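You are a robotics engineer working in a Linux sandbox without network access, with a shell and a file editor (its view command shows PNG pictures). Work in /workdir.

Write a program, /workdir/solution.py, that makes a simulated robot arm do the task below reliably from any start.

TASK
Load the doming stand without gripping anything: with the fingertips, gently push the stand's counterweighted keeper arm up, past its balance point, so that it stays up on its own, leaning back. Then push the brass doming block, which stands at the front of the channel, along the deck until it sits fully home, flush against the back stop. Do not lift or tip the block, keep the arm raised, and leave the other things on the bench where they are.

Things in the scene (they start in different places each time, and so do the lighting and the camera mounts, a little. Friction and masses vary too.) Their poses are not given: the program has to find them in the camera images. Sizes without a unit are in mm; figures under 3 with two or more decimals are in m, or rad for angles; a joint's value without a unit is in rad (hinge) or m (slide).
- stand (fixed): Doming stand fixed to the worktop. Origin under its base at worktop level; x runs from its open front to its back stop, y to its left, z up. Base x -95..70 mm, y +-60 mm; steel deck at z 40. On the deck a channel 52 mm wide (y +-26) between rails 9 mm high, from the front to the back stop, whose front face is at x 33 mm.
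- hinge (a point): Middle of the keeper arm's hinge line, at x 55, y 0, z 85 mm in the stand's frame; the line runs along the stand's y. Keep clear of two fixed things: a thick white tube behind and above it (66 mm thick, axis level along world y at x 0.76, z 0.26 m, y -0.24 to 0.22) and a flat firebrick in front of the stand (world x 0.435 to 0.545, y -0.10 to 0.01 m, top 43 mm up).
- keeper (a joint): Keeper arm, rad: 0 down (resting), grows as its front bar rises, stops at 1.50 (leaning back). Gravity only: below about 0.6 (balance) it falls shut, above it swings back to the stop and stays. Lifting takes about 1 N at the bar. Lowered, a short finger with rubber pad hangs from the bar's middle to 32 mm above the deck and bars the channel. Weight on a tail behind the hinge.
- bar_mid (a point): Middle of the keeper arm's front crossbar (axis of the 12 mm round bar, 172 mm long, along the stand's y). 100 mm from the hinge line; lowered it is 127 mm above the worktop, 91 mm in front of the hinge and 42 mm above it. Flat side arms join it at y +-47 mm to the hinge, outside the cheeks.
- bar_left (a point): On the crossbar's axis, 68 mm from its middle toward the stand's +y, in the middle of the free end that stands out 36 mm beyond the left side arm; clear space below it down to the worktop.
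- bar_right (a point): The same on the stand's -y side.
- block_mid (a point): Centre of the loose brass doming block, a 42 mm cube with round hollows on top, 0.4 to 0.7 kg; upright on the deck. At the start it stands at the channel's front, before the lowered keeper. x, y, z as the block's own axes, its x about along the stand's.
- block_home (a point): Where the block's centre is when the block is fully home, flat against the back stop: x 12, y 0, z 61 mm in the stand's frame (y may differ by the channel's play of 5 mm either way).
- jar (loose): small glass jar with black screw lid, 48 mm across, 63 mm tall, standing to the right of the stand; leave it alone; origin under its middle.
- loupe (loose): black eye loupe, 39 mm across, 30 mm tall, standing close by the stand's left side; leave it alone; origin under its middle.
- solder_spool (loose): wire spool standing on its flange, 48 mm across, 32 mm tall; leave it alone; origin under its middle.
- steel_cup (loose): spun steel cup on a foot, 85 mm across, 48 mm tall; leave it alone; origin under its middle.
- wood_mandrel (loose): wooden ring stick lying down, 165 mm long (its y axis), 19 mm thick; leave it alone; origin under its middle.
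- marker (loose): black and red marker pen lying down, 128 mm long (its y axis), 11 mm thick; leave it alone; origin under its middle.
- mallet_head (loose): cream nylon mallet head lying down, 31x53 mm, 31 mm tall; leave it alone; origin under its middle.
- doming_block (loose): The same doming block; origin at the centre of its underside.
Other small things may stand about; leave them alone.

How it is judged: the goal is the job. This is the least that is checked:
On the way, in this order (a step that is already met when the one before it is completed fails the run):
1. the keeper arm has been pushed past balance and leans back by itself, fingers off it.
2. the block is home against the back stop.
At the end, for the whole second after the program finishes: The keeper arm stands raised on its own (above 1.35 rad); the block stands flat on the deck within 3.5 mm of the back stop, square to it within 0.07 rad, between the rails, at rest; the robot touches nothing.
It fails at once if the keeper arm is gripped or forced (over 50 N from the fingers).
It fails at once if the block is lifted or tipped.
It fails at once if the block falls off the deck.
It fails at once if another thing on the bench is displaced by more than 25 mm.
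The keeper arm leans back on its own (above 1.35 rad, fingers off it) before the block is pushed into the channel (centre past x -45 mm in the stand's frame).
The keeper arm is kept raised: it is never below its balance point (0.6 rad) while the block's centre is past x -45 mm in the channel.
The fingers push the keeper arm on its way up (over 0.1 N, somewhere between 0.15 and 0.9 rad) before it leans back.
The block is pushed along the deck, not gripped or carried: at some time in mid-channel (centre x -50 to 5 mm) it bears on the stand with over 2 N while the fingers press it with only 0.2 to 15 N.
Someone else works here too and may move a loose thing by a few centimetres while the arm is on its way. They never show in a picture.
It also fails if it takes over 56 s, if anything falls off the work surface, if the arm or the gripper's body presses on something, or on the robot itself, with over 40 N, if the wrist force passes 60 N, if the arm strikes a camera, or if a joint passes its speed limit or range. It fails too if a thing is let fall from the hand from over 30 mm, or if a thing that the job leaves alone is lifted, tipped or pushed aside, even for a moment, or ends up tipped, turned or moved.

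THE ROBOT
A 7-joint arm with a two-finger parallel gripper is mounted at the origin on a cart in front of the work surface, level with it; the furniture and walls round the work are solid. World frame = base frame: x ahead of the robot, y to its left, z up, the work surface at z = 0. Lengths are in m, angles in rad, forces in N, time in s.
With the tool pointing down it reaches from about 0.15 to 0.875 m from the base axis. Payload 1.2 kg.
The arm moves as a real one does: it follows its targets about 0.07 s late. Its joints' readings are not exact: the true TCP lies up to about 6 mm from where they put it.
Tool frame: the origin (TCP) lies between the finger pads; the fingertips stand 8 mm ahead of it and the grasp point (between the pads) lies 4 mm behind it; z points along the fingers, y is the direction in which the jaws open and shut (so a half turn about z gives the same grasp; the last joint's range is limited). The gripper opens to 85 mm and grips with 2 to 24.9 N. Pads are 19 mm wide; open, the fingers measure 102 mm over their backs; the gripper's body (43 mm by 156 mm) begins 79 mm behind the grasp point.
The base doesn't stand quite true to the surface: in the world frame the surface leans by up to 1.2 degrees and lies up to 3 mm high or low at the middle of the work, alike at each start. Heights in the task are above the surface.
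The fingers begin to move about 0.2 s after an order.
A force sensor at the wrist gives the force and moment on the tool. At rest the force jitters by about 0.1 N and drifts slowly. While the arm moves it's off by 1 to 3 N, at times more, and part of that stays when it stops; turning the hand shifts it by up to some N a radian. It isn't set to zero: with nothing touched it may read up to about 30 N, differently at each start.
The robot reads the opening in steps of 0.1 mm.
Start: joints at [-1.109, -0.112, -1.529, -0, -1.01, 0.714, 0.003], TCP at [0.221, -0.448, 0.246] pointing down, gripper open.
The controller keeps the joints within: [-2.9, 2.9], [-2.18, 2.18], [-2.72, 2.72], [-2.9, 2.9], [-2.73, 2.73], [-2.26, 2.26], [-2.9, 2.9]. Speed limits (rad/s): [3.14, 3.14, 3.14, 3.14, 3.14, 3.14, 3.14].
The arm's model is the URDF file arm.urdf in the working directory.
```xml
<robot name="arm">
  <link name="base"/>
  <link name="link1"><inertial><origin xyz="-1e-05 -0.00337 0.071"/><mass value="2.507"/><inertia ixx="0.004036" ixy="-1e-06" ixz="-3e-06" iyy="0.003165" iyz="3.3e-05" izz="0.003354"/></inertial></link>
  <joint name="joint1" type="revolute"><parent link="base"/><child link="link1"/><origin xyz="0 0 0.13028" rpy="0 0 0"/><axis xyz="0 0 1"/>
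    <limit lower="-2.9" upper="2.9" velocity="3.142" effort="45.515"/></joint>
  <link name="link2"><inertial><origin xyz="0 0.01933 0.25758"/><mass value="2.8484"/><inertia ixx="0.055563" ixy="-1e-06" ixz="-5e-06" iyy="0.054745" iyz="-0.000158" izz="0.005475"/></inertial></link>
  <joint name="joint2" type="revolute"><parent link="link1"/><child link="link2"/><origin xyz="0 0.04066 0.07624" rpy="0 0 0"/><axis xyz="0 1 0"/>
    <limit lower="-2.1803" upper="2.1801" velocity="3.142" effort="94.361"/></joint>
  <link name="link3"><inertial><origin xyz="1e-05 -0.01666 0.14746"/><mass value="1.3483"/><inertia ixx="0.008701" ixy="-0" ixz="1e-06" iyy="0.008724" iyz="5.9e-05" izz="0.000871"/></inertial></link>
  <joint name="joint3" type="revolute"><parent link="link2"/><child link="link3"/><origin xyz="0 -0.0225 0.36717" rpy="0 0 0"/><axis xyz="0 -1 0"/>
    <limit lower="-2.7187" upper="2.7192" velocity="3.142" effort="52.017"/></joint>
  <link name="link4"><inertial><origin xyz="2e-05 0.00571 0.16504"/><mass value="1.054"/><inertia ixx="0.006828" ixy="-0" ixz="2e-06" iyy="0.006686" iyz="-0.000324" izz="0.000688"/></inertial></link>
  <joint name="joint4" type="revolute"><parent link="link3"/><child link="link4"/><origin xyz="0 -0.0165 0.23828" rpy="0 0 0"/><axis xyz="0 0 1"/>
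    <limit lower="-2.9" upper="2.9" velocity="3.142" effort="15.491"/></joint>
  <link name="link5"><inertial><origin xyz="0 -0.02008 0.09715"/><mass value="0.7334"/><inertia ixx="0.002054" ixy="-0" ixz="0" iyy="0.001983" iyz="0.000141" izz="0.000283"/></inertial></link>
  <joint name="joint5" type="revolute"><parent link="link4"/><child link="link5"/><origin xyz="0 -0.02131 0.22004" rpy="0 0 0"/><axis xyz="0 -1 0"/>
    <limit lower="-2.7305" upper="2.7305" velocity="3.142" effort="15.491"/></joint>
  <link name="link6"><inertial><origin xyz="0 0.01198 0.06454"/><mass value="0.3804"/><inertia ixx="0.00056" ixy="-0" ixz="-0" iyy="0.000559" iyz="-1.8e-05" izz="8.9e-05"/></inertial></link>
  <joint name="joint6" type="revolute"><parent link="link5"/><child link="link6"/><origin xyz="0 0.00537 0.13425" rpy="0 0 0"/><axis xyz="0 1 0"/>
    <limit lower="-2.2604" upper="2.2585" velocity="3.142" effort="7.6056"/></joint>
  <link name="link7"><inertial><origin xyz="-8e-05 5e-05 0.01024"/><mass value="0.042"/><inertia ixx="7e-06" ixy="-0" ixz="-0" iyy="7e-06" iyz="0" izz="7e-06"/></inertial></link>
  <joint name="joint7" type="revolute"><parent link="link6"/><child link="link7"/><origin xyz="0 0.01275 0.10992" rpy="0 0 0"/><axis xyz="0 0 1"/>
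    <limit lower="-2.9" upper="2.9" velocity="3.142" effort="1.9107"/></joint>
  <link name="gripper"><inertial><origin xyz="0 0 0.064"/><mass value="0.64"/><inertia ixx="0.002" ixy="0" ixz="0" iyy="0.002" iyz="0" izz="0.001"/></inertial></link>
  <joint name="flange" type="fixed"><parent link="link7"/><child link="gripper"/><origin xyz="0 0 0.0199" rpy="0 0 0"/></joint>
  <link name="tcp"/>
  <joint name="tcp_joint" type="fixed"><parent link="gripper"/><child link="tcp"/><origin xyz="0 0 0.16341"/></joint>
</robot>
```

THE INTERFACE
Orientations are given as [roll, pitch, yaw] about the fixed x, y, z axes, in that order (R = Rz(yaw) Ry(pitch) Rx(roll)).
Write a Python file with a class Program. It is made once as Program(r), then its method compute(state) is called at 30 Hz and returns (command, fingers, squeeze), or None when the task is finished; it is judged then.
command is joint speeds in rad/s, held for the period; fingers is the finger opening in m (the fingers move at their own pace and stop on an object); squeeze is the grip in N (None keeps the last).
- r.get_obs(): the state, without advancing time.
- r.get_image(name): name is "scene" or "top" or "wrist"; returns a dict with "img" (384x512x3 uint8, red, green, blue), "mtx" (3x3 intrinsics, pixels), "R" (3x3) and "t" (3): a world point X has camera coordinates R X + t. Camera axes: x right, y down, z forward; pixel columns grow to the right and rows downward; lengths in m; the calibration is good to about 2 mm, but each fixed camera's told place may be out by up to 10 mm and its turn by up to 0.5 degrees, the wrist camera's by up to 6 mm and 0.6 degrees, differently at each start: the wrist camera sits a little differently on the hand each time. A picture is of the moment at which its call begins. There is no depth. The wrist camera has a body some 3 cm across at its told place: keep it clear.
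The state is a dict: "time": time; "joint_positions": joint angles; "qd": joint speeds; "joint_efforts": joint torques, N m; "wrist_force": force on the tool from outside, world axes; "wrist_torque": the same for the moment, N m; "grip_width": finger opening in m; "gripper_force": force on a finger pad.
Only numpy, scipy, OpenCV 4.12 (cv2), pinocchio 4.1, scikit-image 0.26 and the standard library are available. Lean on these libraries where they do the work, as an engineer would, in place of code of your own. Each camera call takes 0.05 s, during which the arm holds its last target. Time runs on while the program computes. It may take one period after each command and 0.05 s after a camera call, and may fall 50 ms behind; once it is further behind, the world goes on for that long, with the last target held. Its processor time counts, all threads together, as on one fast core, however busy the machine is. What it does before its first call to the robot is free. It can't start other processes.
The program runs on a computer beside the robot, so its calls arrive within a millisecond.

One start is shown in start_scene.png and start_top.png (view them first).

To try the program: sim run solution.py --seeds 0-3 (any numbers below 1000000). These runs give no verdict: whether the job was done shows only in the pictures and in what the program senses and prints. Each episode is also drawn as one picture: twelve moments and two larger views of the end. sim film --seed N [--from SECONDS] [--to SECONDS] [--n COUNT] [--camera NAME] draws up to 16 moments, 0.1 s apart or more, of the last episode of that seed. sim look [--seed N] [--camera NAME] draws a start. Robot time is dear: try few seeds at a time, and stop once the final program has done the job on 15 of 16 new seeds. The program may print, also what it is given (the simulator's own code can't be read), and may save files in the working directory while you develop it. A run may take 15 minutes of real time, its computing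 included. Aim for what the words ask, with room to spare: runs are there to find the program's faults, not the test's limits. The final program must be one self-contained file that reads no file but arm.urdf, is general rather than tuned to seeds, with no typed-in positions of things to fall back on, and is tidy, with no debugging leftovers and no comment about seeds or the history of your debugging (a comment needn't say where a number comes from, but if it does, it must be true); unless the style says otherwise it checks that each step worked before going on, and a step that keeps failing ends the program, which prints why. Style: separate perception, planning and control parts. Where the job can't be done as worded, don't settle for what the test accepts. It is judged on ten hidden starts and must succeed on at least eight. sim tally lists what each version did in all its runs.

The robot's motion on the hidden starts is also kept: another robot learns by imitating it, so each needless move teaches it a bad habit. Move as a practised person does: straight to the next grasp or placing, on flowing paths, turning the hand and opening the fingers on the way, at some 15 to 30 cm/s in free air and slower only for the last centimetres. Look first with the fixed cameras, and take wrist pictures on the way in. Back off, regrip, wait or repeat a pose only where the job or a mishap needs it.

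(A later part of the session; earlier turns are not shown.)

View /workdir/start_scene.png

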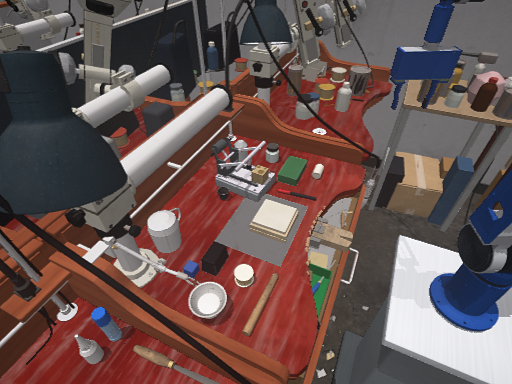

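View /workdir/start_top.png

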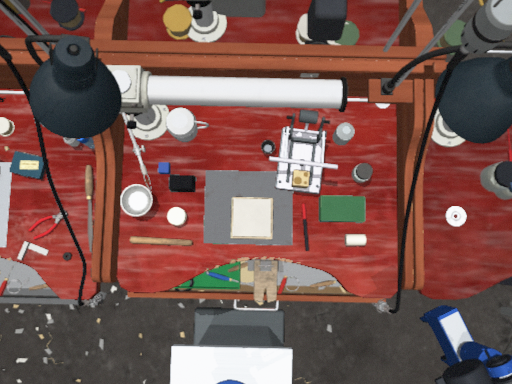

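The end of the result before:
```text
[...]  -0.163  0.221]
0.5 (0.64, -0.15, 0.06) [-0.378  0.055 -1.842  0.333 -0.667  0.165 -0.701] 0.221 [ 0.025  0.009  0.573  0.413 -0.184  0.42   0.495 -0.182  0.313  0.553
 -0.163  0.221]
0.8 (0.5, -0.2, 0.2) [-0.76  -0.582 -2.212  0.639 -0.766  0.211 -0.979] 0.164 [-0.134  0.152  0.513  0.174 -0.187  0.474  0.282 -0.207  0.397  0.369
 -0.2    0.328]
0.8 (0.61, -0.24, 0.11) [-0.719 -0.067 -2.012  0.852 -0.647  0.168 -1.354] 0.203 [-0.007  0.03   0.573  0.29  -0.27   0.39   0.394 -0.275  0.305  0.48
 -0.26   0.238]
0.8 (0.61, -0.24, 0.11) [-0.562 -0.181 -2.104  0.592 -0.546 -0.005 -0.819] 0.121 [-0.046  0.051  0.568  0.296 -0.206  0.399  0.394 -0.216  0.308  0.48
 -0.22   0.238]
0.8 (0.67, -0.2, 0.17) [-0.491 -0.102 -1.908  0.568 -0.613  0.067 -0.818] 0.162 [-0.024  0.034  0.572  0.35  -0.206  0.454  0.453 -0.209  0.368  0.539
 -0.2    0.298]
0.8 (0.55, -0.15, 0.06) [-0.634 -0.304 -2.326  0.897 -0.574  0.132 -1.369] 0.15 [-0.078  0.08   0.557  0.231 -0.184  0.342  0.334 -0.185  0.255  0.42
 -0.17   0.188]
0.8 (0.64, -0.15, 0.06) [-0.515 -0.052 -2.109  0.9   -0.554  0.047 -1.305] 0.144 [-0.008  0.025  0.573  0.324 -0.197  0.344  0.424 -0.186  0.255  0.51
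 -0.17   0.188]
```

```bash
cd /workdir; cat > dev/explore.py <<'E'
import numpy as np, pickle, cv2, pinocchio as pin
DT=1/30
def Rt(yaw,th): return pin.rpy.rpyToMatrix(0,0,yaw)@pin.rpy.rpyToMatrix(0,np.pi-th,0)
class Program:
    def __init__(s,r):
        s.r=r; s.m=pin.buildModelFromUrdf('arm.urdf'); s.d=s.m.createData(); s.f=s.m.getFrameId('tcp')
        s.g=s.run(); s.log=[]; s.pics=[]; s.w=0.085
    def fk(s,q):
        pin.framesForwardKinematics(s.m,s.d,q); return s.d.oMf[s.f].copy()
    def pic(s,n='wrist'):
        st=s.r.get_obs(); c=s.r.get_image(n); c['st']=st; c['name']=n; s.pics.append(c); return c
    def move(s,p,R,T,shots=()):
        A=s.fk(s.q); n=int(T/DT); w=pin.log3(R@A.rotation.T)
        for i in range(1,n+1):
            u=i/n; u=u**3*(10-15*u+6*u*u)
            pp=A.translation+(p-A.translation)*u; RR=pin.exp3(w*u)@A.rotation
            q=s.q.copy()
            for k in range(3):
                J=pin.computeFrameJacobian(s.m,s.d,q,s.f,pin.LOCAL_WORLD_ALIGNED);C=s.fk(q)
                q+=np.linalg.pinv(J)@np.r_[pp-C.translation,pin.log3(RR@C.rotation.T)]
            if i in shots: s.pic()
            v=(q-s.q)/DT; s.q=q
            yield v
    def wait(s,n):
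        for i in range(n): yield np.zeros(7)
    def run(s):
        s.q=s.st['joint_positions'].copy()
        c=s.pic('top'); s.pic('scene'); s.pic()
        h=cv2.cvtColor(c['img'],cv2.COLOR_RGB2HSV); m=cv2.inRange(h,(15,70,110),(32,200,255)); m[:150]=0;m[195:]=0;m[:,:220]=0;m[:,340:]=0
        n,l,stt,ce=cv2.connectedComponentsWithStats(m); k=1+np.argmax(stt[1:,4])
        o=-c['R'].T@c['t']; d=c['R'].T@np.linalg.solve(c['mtx'],[*ce[k],1]); b=o+d*(0.082-o[2])/d[2]
        print('block',b,stt[k]); O=np.array([b[0]+.07,b[1],0])
        yield from s.move(O+[-.14,-.09,.19],Rt(0,.7),2.4,(55,))
        yield from s.wait(8); s.pic(); s.w=0
        yield from s.move(O+[-.10,-.07,.14],Rt(0,.7),1.0,(15,))
        yield from s.wait(10); s.pic(); s.pic('scene')
        s.w=.015
        yield from s.move(O+[-.14,0,.11],Rt(0,.5),1.0,(15,))
        yield from s.wait(8); s.pic()
        s.w=.085
        yield from s.move(O+[-.15,.02,.10],Rt(-.1,1.0),1.3)
        yield from s.wait(8); s.pic()
        yield from s.move(O+[-.07,.0,.2],Rt(0,.4),1.5)
        yield from s.wait(8); s.pic()
        pickle.dump((s.pics,s.log),open(f'/workdir/data/ex_{int(abs(c["t"][0])*1e7)}.pkl','wb'))
    def compute(s,st):
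        s.st=st
        v=next(s.g,None)
        if v is None: return None
        s.log.append((st,s.q.copy(),v))
        return v,s.w,5.
E
sim run dev/explore.py --seeds 0; cat > /tmp/a.py <<'E'
import cv2,numpy as np,pickle,glob,pinocchio as pin
np.set_printoptions(precision=3,suppress=True,linewidth=170)
P,L=pickle.load(open('data/ex_267585.pkl','rb'))
up=lambda i:cv2.resize(i[...,::-1],None,fx=2,fy=2,interpolation=cv2.INTER_CUBIC)
I=[up(P[i]['img']) for i in (4,6,9,10,11,7)]
cv2.imwrite('/tmp/a.png',np.vstack([np.hstack(I[i:i+2]) for i in (0,2,4)]))
m=pin.buildModelFromUrdf('arm.urdf');dd=m.createData();f=m.getFrameId('tcp')
def fk(q): pin.framesForwardKinematics(m,dd,q);return dd.oMf[f].copy()
for st,q,v in L[:130:3]+L[-2:]: print(round(st['time'],3),(fk(q).translation-fk(st['joint_positions']).translation)*1e3,(q-st['joint_positions'])*1e3,st['wrist_force'],st['grip_width'])
for c in P:
    print(c['name'],c['st']['time'],fk(c['st']['joint_positions']).actInv(-c['R'].T@c['t'])*1e3)
E
python3 /tmp/a.py
```

View /tmp/a.png

```text
seed 0: ran (10.5 s)
  peaks (forces smoothed over 0.04 s; joint_speed as a share of its limit): {'wrist_N': 1.95, 'joint_speed': 0.37}
  printed:
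    block [ 0.59753024 -0.11828015  0.082     ] [280 176  18  18 257]
seed 0 drawn, picture: /workdir/pics/film_3_0.png
1 run
0.0 [ 0.008  0.006 -0.001] [ 0.012 -0.019 -0.02   0.01   0.001 -0.017 -0.015] [  5.407  10.464 -17.532] 0.084637
0.25 [ 0.395  0.344 -0.111] [ 0.606 -1.141 -1.267  0.508  0.07  -1.019 -0.866] [  5.518  10.451 -17.553] 0.084637
0.35 [ 2.268  1.933 -0.642] [ 3.363 -5.291 -6.043  3.023 -0.062 -5.087 -3.557] [  5.32   10.843 -17.608] 0.084637
0.45 [ 4.53   5.557 -3.493] [  8.564  -9.224 -14.583   5.663  -2.224 -10.552  -7.068] [  5.499  10.415 -17.058] 0.084637
0.55 [ 8.089  9.341 -4.518] [ 16.135 -13.483 -20.225   8.506  -2.894 -12.699 -11.713] [  5.228  10.504 -18.211] 0.084637
0.65 [12.725 10.936 -4.725] [ 21.301 -18.184 -24.967  14.346  -2.876 -21.988 -20.026] [  4.582  11.046 -17.403] 0.084637
0.75 [13.107 11.818 -4.957] [ 22.973 -22.659 -29.59   14.424  -2.382 -26.595 -23.859] [  3.871   9.499 -16.896] 0.084637
0.85 [15.41  13.459 -5.353] [ 25.888 -26.378 -34.136  18.172  -1.036 -31.513 -29.61 ] [  5.342   9.336 -17.414] 0.084637
0.95 [18.148 15.489 -5.857] [ 29.778 -28.944 -38.137  22.3     0.66  -35.98  -35.231] [  4.31    9.48  -18.448] 0.084637
1.05 [19.862 16.838 -6.36 ] [ 32.637 -29.787 -40.91   24.819   2.792 -39.603 -40.714] [  5.007  10.735 -17.246] 0.084637
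1.15 [22.197 18.538 -6.598] [ 34.148 -28.701 -42.205  30.931   5.231 -42.197 -45.979] [  5.715  10.663 -17.638] 0.084637
1.25 [23.53  19.561 -6.742] [ 35.388 -25.689 -41.958  34.601   7.848 -43.652 -49.078] [  4.465  10.594 -17.621] 0.084637
1.35 [23.557 19.515 -6.812] [ 34.762 -21.016 -40.288  36.562  10.457 -43.87  -54.361] [  4.026  11.726 -19.693] 0.084637
1.45 [22.326 18.145 -6.739] [ 30.87  -15.137 -37.348  38.223  12.78  -42.779 -59.402] [  4.549   8.938 -18.026] 0.084637
1.55 [21.331 16.999 -6.494] [ 28.159  -8.645 -33.368  39.431  14.703 -40.493 -58.234] [  4.225  11.197 -17.651] 0.084637
1.65 [19.946 15.706 -6.168] [ 25.26   -2.31  -28.749  39.936  15.757 -36.998 -56.461] [  4.885  11.224 -16.822] 0.084637
1.75 [18.109 14.139 -5.714] [ 21.763   3.189 -23.782  39.728  15.74  -32.546 -55.649] [  4.386  11.295 -18.423] 0.084637
1.85 [15.856 12.242 -5.169] [ 17.852   7.318 -18.857  38.254  14.68  -27.582 -52.462] [  5.324   9.945 -18.689] 0.084637
1.95 [13.354 10.034 -5.484] [ 13.796  11.749 -14.176  35.229  12.78  -22.621 -46.498] [  5.852  10.347 -18.766] 0.084637
2.1 [10.432 10.586 -6.284] [ 13.904  13.545 -10.04   29.091   7.641 -15.778 -42.263] [  4.53    9.787 -17.247] 0.084637
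2.2 [ 8.661  9.109 -5.598] [ 12.045  13.253  -7.289  24.622   5.746 -12.909 -29.978] [  3.266   9.827 -18.183] 0.084637
2.3 [ 4.963  3.519 -4.838] [  3.394  11.899  -4.365  17.006   3.423  -9.996 -18.57 ] [  4.48   11.83  -17.865] 0.084637
2.4 [ 2.233  3.135 -4.649] [ 1.699  9.509 -2.268 10.6   -1.444 -5.571 -9.302] [  4.532  10.134 -18.677] 0.084637
2.5 [ 0.527  2.402 -3.942] [ 0.989  6.905 -0.816  4.836 -3.938 -3.223 -1.535] [  4.357  10.01  -18.573] 0.084637
2.6 [-0.336  2.366 -3.522] [ 1.033  5.19  -0.218  1.91  -5.392 -1.899  1.291] [  4.465   9.895 -18.319] 0.084637
2.7 [-0.587  2.295 -3.304] [ 1.04   4.405 -0.187  1.005 -5.629 -1.584  1.409] [  4.508  10.147 -18.449] 0.084637
2.8 [-0.613  2.445 -3.16 ] [ 1.403  3.974 -0.185  0.617 -5.688 -1.44   1.405] [  4.612  10.034 -18.468] 0.084637
2.95 [-0.435  2.872 -3.208] [ 2.462  3.932 -0.269  0.265 -5.544 -1.553  1.052] [  4.59   10.083 -18.243] 0.084637
3.05 [ 0.724  3.811 -4.716] [ 6.333  6.631 -1.212 -0.41  -3.456 -3.967  2.009] [  4.564  10.062 -17.995] 0.084637
3.15 [ 3.046  6.268 -7.378] [14.634 11.643 -2.542 -1.787  0.072 -8.089  4.003] [  4.458  10.    -18.332] 0.083139
3.25 [ 5.853  9.768 -9.897] [ 24.647  16.945  -3.535  -2.684   3.772 -12.223   5.641] [  4.027   9.727 -17.489] 0.072546
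3.35 [  6.918   9.345 -11.3  ] [ 26.317  20.992  -3.623  -2.905   6.999 -15.148   6.14 ] [  3.965   9.151 -18.016] 0.05992
3.5 [ 5.447  3.754 -9.915] [ 16.233  20.79   -2.062  -2.033   7.872 -15.142   5.713] [  4.072  10.921 -18.746] 0.040446
3.6 [  4.684   5.433 -11.11 ] [ 16.766  21.481  -2.252  -1.532   5.932 -13.344   6.544] [  3.961   9.992 -19.009] 0.027392
3.7 [ 3.563  4.225 -8.288] [ 12.42   16.929  -0.735  -0.75    3.547 -10.416   4.602] [  4.418   9.599 -18.177] 0.014445
3.8 [ 1.526  2.621 -5.462] [ 6.402 10.753  0.075 -0.439 -0.308 -6.4    2.763] [  4.766   9.753 -18.19 ] 0.002889
3.9 [-0.274  2.357 -3.528] [ 2.687  5.347  0.166 -0.234 -4.246 -2.692  0.989] [  4.628   9.941 -18.743] 0.000535
4.0 [-0.906  2.653 -2.954] [ 1.797  3.46   0.134 -0.025 -5.873 -1.192  0.253] [  4.07   10.306 -18.29 ] 0.000535
4.1 [-0.935  2.725 -2.978] [ 1.8    3.456  0.137  0.039 -5.98  -1.072  0.142] [  4.282  10.153 -18.257] 0.000535
4.2 [-0.963  2.757 -3.01 ] [ 1.8    3.46   0.124  0.032 -6.054 -1.035  0.106] [  4.4    10.191 -18.123] 0.000535
4.3 [-0.979  2.79  -3.034] [ 1.896  3.44   0.113 -0.122 -6.085 -1.039  0.236] [  4.496  10.255 -18.173] 0.000535
4.5 [-1.551  4.415 -3.504] [ 6.085  2.143  0.082 -6.204 -7.924 -0.96   7.328] [  4.564  10.308 -18.309] 0.000535
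4.6 [-2.927  9.683 -4.243] [ 18.211  -2.146   0.009 -21.058 -13.516  -0.214  25.198] [  5.086  10.188 -18.117] 0.000535
4.7 [-4.156 16.656 -5.354] [ 34.271  -5.802   0.041 -36.46  -19.099   1.935  43.335] [  4.625   8.31  -17.866] 0.00856
9.083 [-0.904  2.352 -2.394] [ 3.429  3.82   1.456 -0.416 -5.713 -1.01  -0.774] [  3.833   9.819 -17.963] 0.084637
9.117 [-0.993  2.311 -2.536] [ 3.322  3.817  1.237 -0.411 -5.724 -1.031 -0.775] [  3.994   9.817 -18.04 ] 0.084637
top 0.0 [  286.521   361.802 -1157.934]
scene 0.05 [ 803.701  459.2   -429.376]
wrist 0.1 [ -79.593   -1.824 -141.577]
wrist 1.95 [ -79.593   -1.823 -141.577]
wrist 2.8667 [ -79.594   -1.821 -141.579]
wrist 3.3833 [ -79.593   -1.823 -141.579]
wrist 4.3 [ -79.594   -1.823 -141.579]
scene 4.35 [-126.452  662.356 -602.233]
wrist 4.8667 [ -79.594   -1.822 -141.579]
wrist 5.7167 [ -79.594   -1.822 -141.579]
wrist 7.3333 [ -79.596   -1.824 -141.58 ]
wrist 9.15 [ -79.594   -1.824 -141.579]
```

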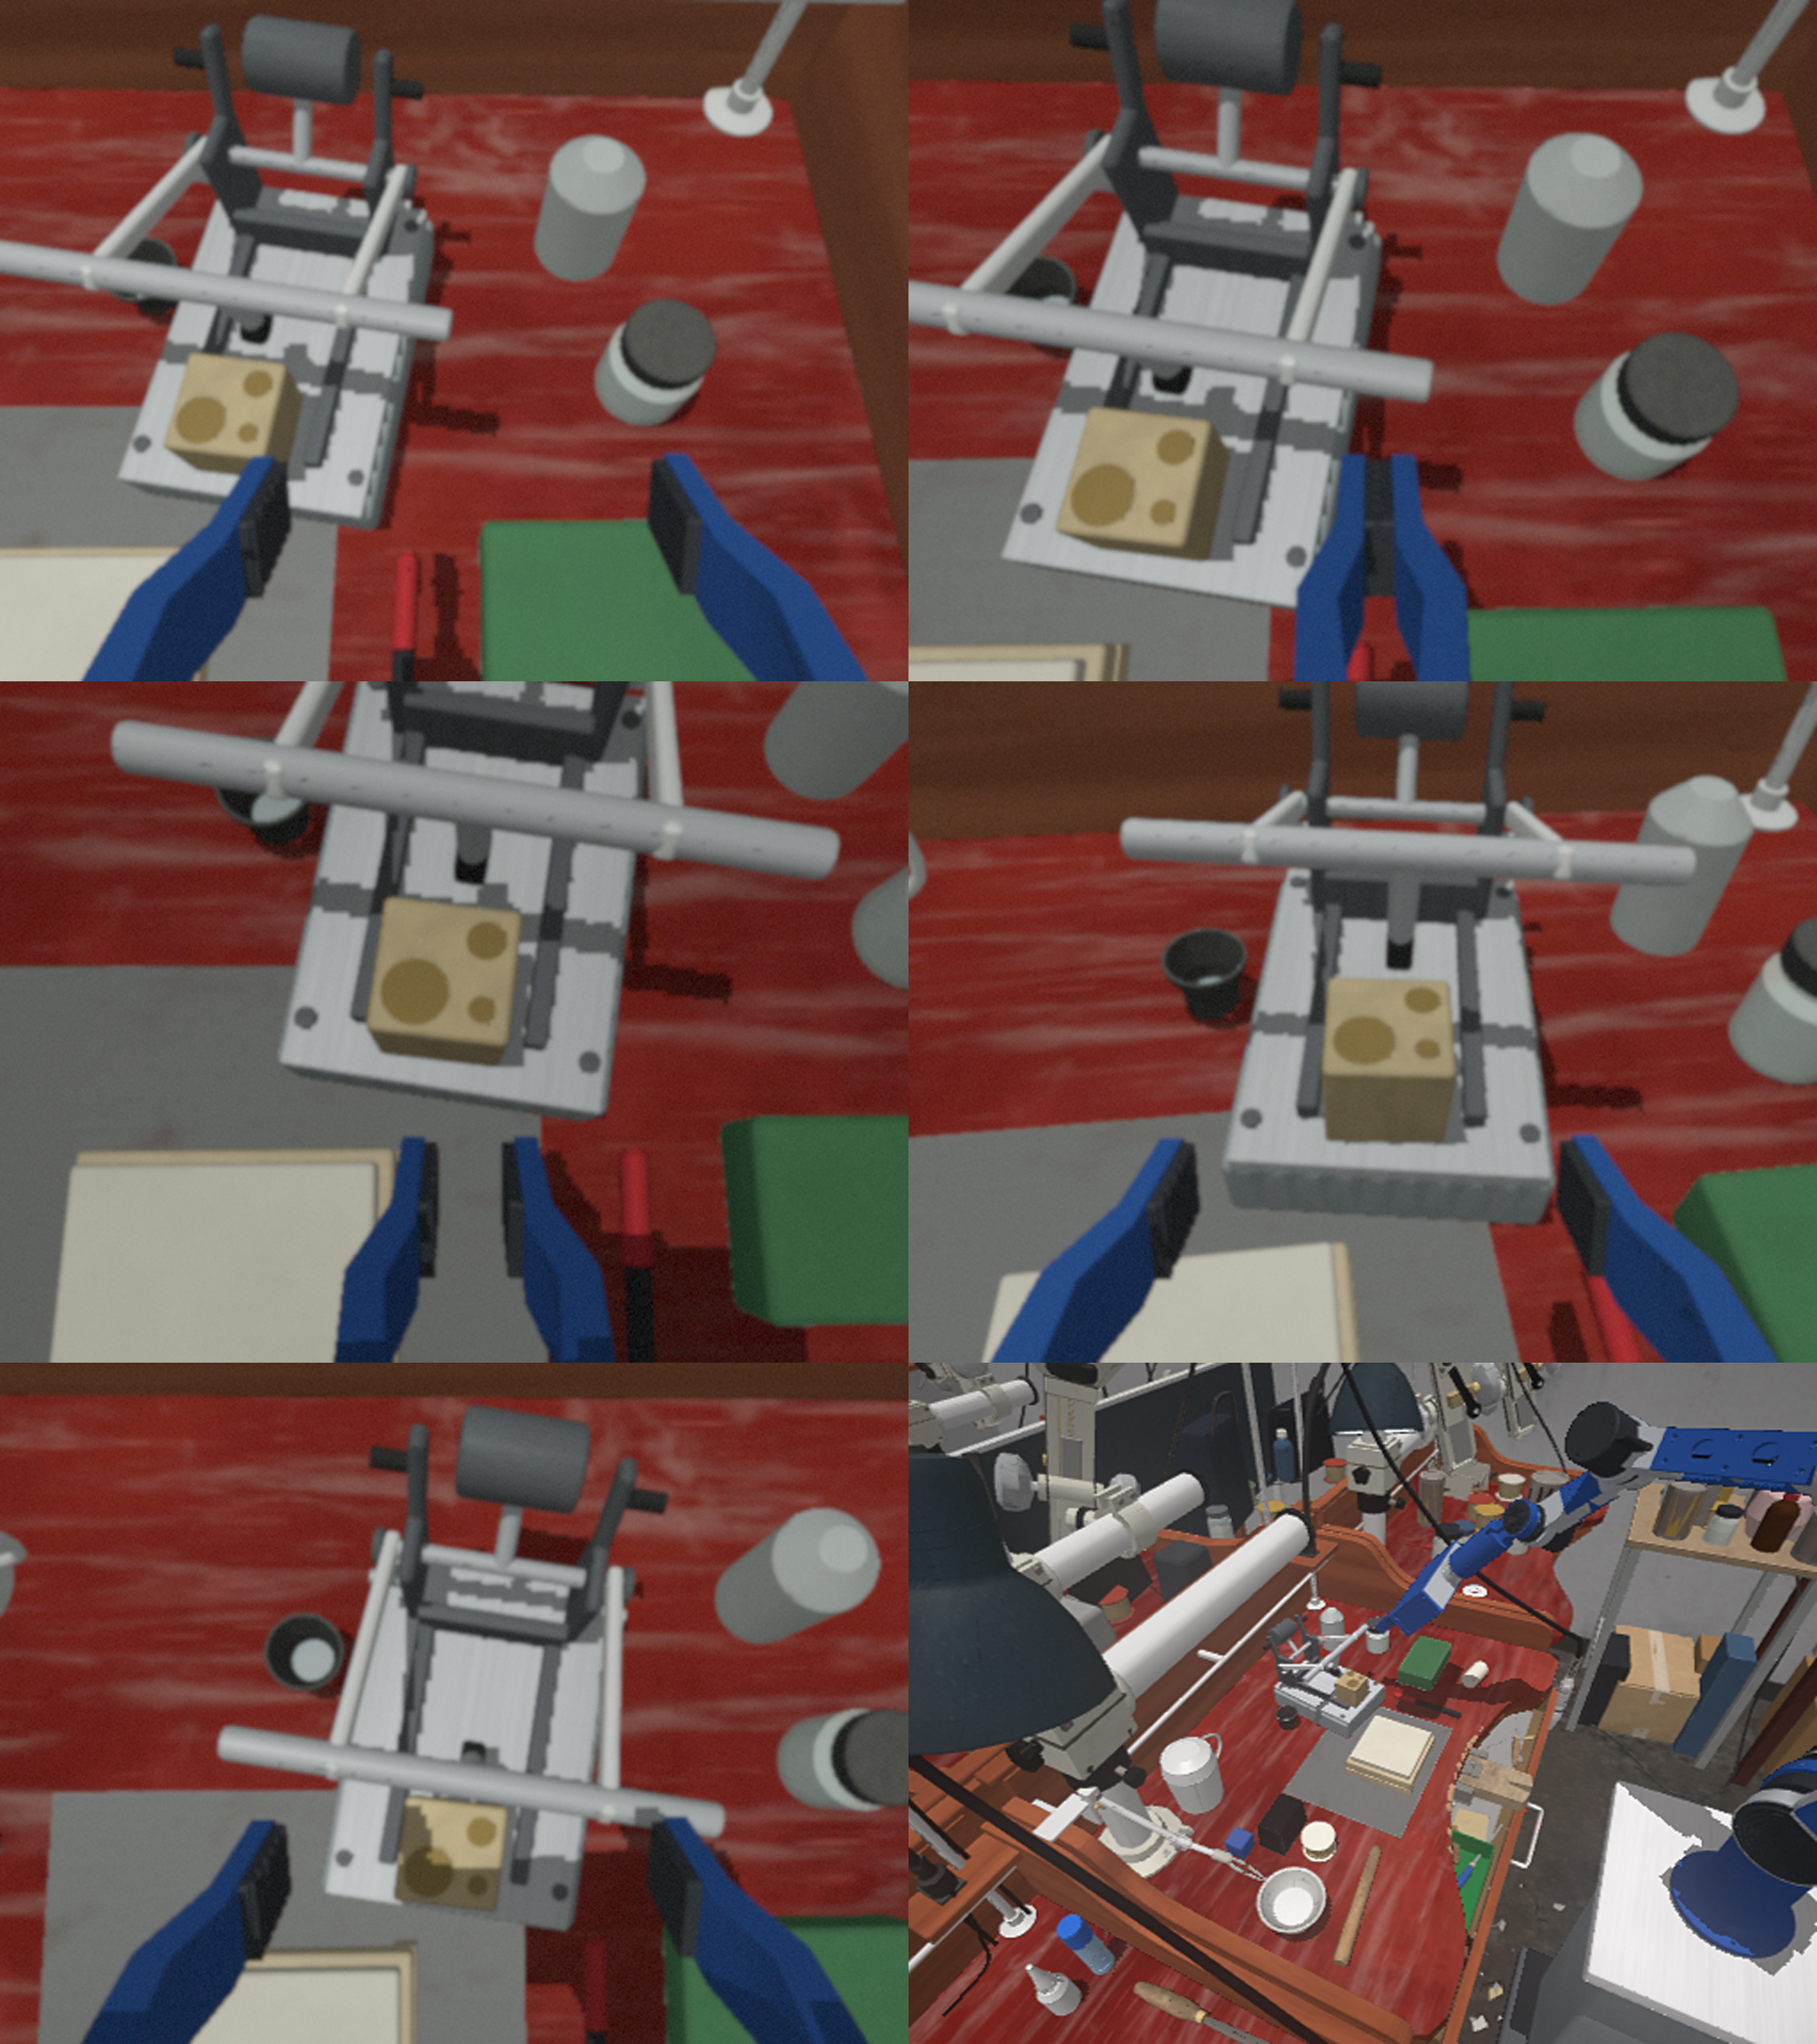

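```bash
cd /workdir; cat > /tmp/a.py <<'E'
import cv2,numpy as np,pickle,glob,pinocchio as pin
from scipy.optimize import least_squares
np.set_printoptions(precision=1,suppress=True,linewidth=170)
P,L=pickle.load(open('data/ex_267585.pkl','rb'))
k=1817/1024
V={4:(0,0),6:(908.5,0),9:(0,681.3),10:(908.5,681.3),11:(0,1362.7)}
obs={'screwL':{4:(142,443),6:(1031,513),9:(305,1017),10:(1251,1118),11:(344,1857)},
'screwR':{4:(356,478),6:(1296,556),9:(589,1062),10:(1529,1133),11:(560,1891)},
'screwBR':{4:(411,226),6:(1356,241),9:(631,719),10:(1503,892)},
'cornL':{4:(119,477),6:(1002,556),9:(279,1062),10:(1224,1163),11:(325,1892)},
'cornR':{9:(606,1114),10:(1552,1180),11:(571,1928)},
'barR':{4:(450,325),6:(1431,382),9:(836,855),10:(1693,866),11:(722,1820)},
'barL':{9:(114,742),10:(1123,835),11:(220,1742)},
'railR':{4:(314,462),6:(1244,540),9:(535,1044),10:(1475,1116),11:(520,1880)},
'railL':{9:(359,1015),10:(1308,1107)},
'stopTopL':{4:(236,222),6:(1150,235),9:(417,706),11:(420,1617)},
'stopTopR':{4:(362,238),6:(1306,256),9:(592,731),11:(566,1634)},
'wt':{4:(301,60),6:(1228,38),11:(523,1459)},
'pinL':{4:(175,56),6:(1071,35),10:(1281,699),11:(371,1456)},
'pinR':{4:(422,90),6:(1381,74),10:(1544,711),11:(667,1502)},
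'blkFL':{4:(165,443),6:(1057,528),9:(367,1027),10:(1324,1068)},
'blkFR':{4:(268,458),6:(1187,545),9:(505,1047),10:(1454,1075)},
'blkBL':{4:(190,353),6:(1090,408),9:(385,898),10:(1329,978)},
'blkBR':{4:(285,364),6:(1213,421),9:(521,913),10:(1450,983)},
'big':{4:(200,419),6:(1102,494),9:(414,991),10:(1364,1040),11:(428,1871)},
'med':{4:(258,384),6:(1176,447),9:(486,940),10:(1422,999),11:(481,1832)},
'small':{4:(248,432),6:(1163,512),9:(482,1009),10:(1427,1049),11:(478,1885)},
}
def px(v,p): return (np.array(p)-V[v]+.5)/k-.5
known={'cornL':(-95,60,40),'cornR':(-95,-60,40),'barR':(-36,-86,127),'barL':(-36,86,127)}
names=[n for n in obs]
def proj(c,X,dc): 
    x=c['mtx']@(pin.exp3(dc[3:])@(c['R']@X+c['t'])+dc[:3]);return x[:2]/x[2]
def res(z):
    R=pin.exp3(z[3:6]);dc=z[6:12];pts=z[12:].reshape(-1,3);r=[]
    for n,p in zip(names,pts):
        for v,u in obs[n].items(): r+=list(proj(P[v],R@p/1e3+z[:3],dc)-px(v,u))
        if n in known: r+=list((p-known[n])*2)
    return np.r_[r,dc[:3]/.004,dc[3:]/.006]
z=np.r_[.665,-.125,0,0,0,-.1,np.zeros(6),np.tile([0,0,50.],len(names))]
s=least_squares(res,z,x_scale='jac');z=s.x;print(z[:12]*1e3,np.std(s.fun))
for n,p in zip(names,z[12:].reshape(-1,3)):print(n,p)
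np.save('/tmp/z.npy',z[:12])
out=[]
for v,h in((9,49),(11,49),(6,49)):
    c=P[v];gx,gy=np.meshgrid(np.arange(90,-110,-.25),np.arange(75,-75,-.25),indexing='ij')
    X=np.stack([gx,gy,0*gx+h],-1)/1e3@pin.exp3(z[3:6]).T+z[:3]
    x=((X@c['R'].T+c['t'])@pin.exp3(z[9:12]).T+z[6:9])@c['mtx'].T
    im=cv2.remap(c['img'][...,::-1].copy(),(x[...,0]/x[...,2]).astype('f4'),(x[...,1]/x[...,2]).astype('f4'),cv2.INTER_CUBIC)
    im[::40,::4]=(0,255,0);im[::4,20::40]=(0,255,0);out.append(im)
cv2.imwrite('/tmp/a.png',np.hstack(out))
E
python3 /tmp/a.py; mkdir -p data/w; for s in $(seq 20 59); do f=$(sim look --seed $s --camera wrist | awk '{print $2}'); mv $f data/w/w$s.png; done; ls data/w | wc -l
```

View /tmp/a.png

```text
[ 662.5 -128.2   -1.2    3.8  -20.3 -153.7    3.     8.8    0.8    0.6  -12.6    6.2] 0.9893857568300725
screwL [-79.4  50.   42.7]
screwR [-79.4 -49.   41.9]
screwBR [ 54.9 -49.   40. ]
cornL [-95.5  57.7  39.3]
cornR [-95.4 -58.   39.3]
barR [-35.7 -85.9 127.5]
barL [-35.4  86.2 127.9]
railR [-76.8 -29.6  46.7]
railL [-76.6  30.4  47.3]
stopTopL [30.2 29.9 63.9]
stopTopR [ 32.7 -32.3  61.5]
wt [ 81.1  -0.5 122.4]
pinL [ 74.6  54.2 120.3]
pinR [ 75.8 -54.9 119.5]
blkFL [-85.7  21.9  83.4]
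blkFR [-84.5 -18.3  80.7]
blkBL [-46.6  24.   82.1]
blkBR [-44.5 -16.9  81. ]
big [-73.7  10.6  83.8]
med [-55.2  -7.9  83.4]
small [-76.   -9.6  83.6]
40
```

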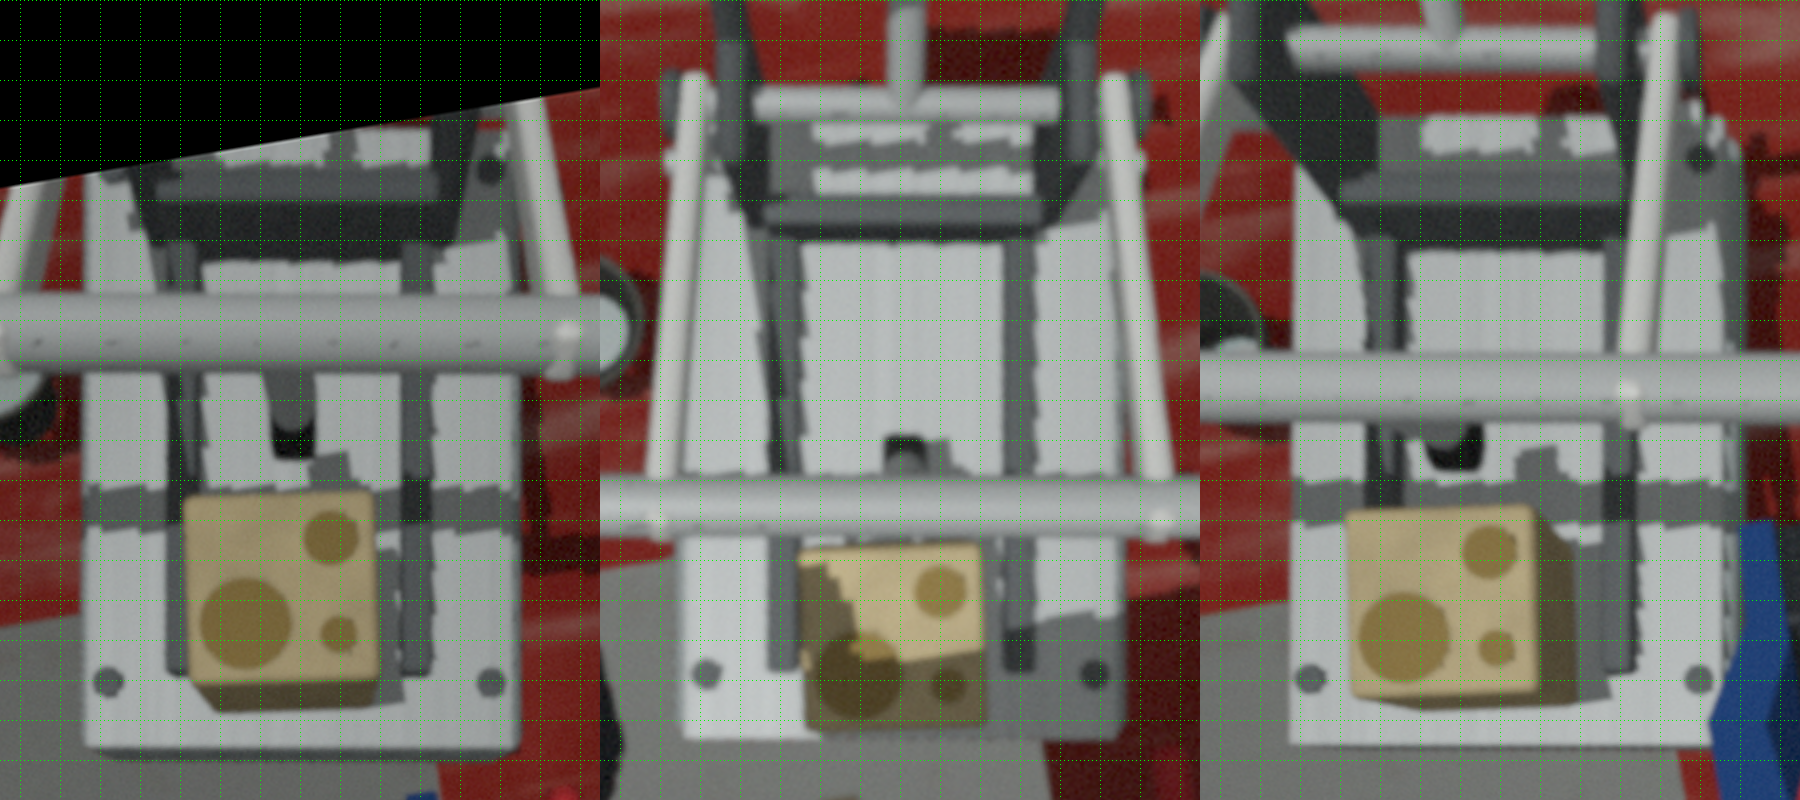

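```bash
cd /workdir; cat > /tmp/a.py <<'E'
import cv2,numpy as np,pickle,glob
from scipy.ndimage import map_coordinates as mc
np.set_printoptions(precision=2,suppress=True,linewidth=170)
K=np.array([[397.6551,0,264.0882],[0,397.6551,192.015],[0,0,1]])
Rc=np.array([[-0.0012,0.957,0.2902],[-1,-0.0011,-0.0005],[-0.0002,-0.2902,0.957]]);pc=np.array([-79.6,-1.82,-141.58])
def feats(rgb):
    f=rgb.astype('f4');b=f[...,2]-f[...,0]
    m=((b>25)&(f[...,2]>1.4*f[...,1])).astype('u1');m[:225]=0
    n,l,st,ce=cv2.connectedComponentsWithStats(m);ks=sorted(1+np.argsort(-st[1:,4])[:2],key=lambda k:ce[k,0]);o=[]
    for k,sg in zip(ks,(-1,1)):
        r0=st[k,1];c=np.where(l[r0+1]==k)[0].mean()
        o+=[c,r0-.5]
    return o
F=np.array([feats(cv2.imread(f)[...,::-1]) for f in sorted(glob.glob('data/w/*'))]);print(F.mean(0),F.std(0),F.min(0),F.max(0),np.std(F[:,2]-F[:,0]))
m=F.mean(0)
for u in(m[:2],m[2:]):
    d=Rc@np.linalg.solve(K,[*u,1]);print(pc+d*(8-pc[2])/d[2])
P,L=pickle.load(open('data/ex_267585.pkl','rb'))
for i in (2,4,6,9):print(P[i]['st']['grip_width'],feats(P[i]['img']))
I=[cv2.resize(i[235:345,a:a+110],None,fx=7,fy=7,interpolation=cv2.INTER_CUBIC) for i,a in((cv2.imread('data/w/w20.png'),90),(P[6]['img'][...,::-1],210),(P[9]['img'][...,::-1],210))]
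cv2.imwrite('/tmp/a.png',np.hstack(I))
E
python3 /tmp/a.py
```

View /tmp/a.png

```text
[142.15 248.68 374.5  245.62] [ 6.97 14.72  5.72  6.58] [112.67 234.5  363.   233.5 ] [154.5 330.5 388.  259.5] 7.087389769865911
[-9.86 48.16  8.  ]
[-11.33 -47.18   8.  ]
0.084637 [np.float64(147.0), np.float64(258.5), np.float64(380.0), np.float64(255.5)]
0.084637 [np.float64(148.0), np.float64(256.5), np.float64(380.5), np.float64(255.5)]
0.000535 [np.float64(250.0), np.float64(255.5), np.float64(278.0), np.float64(256.5)]
0.01498 [np.float64(232.5), np.float64(256.5), np.float64(296.0), np.float64(256.5)]
```

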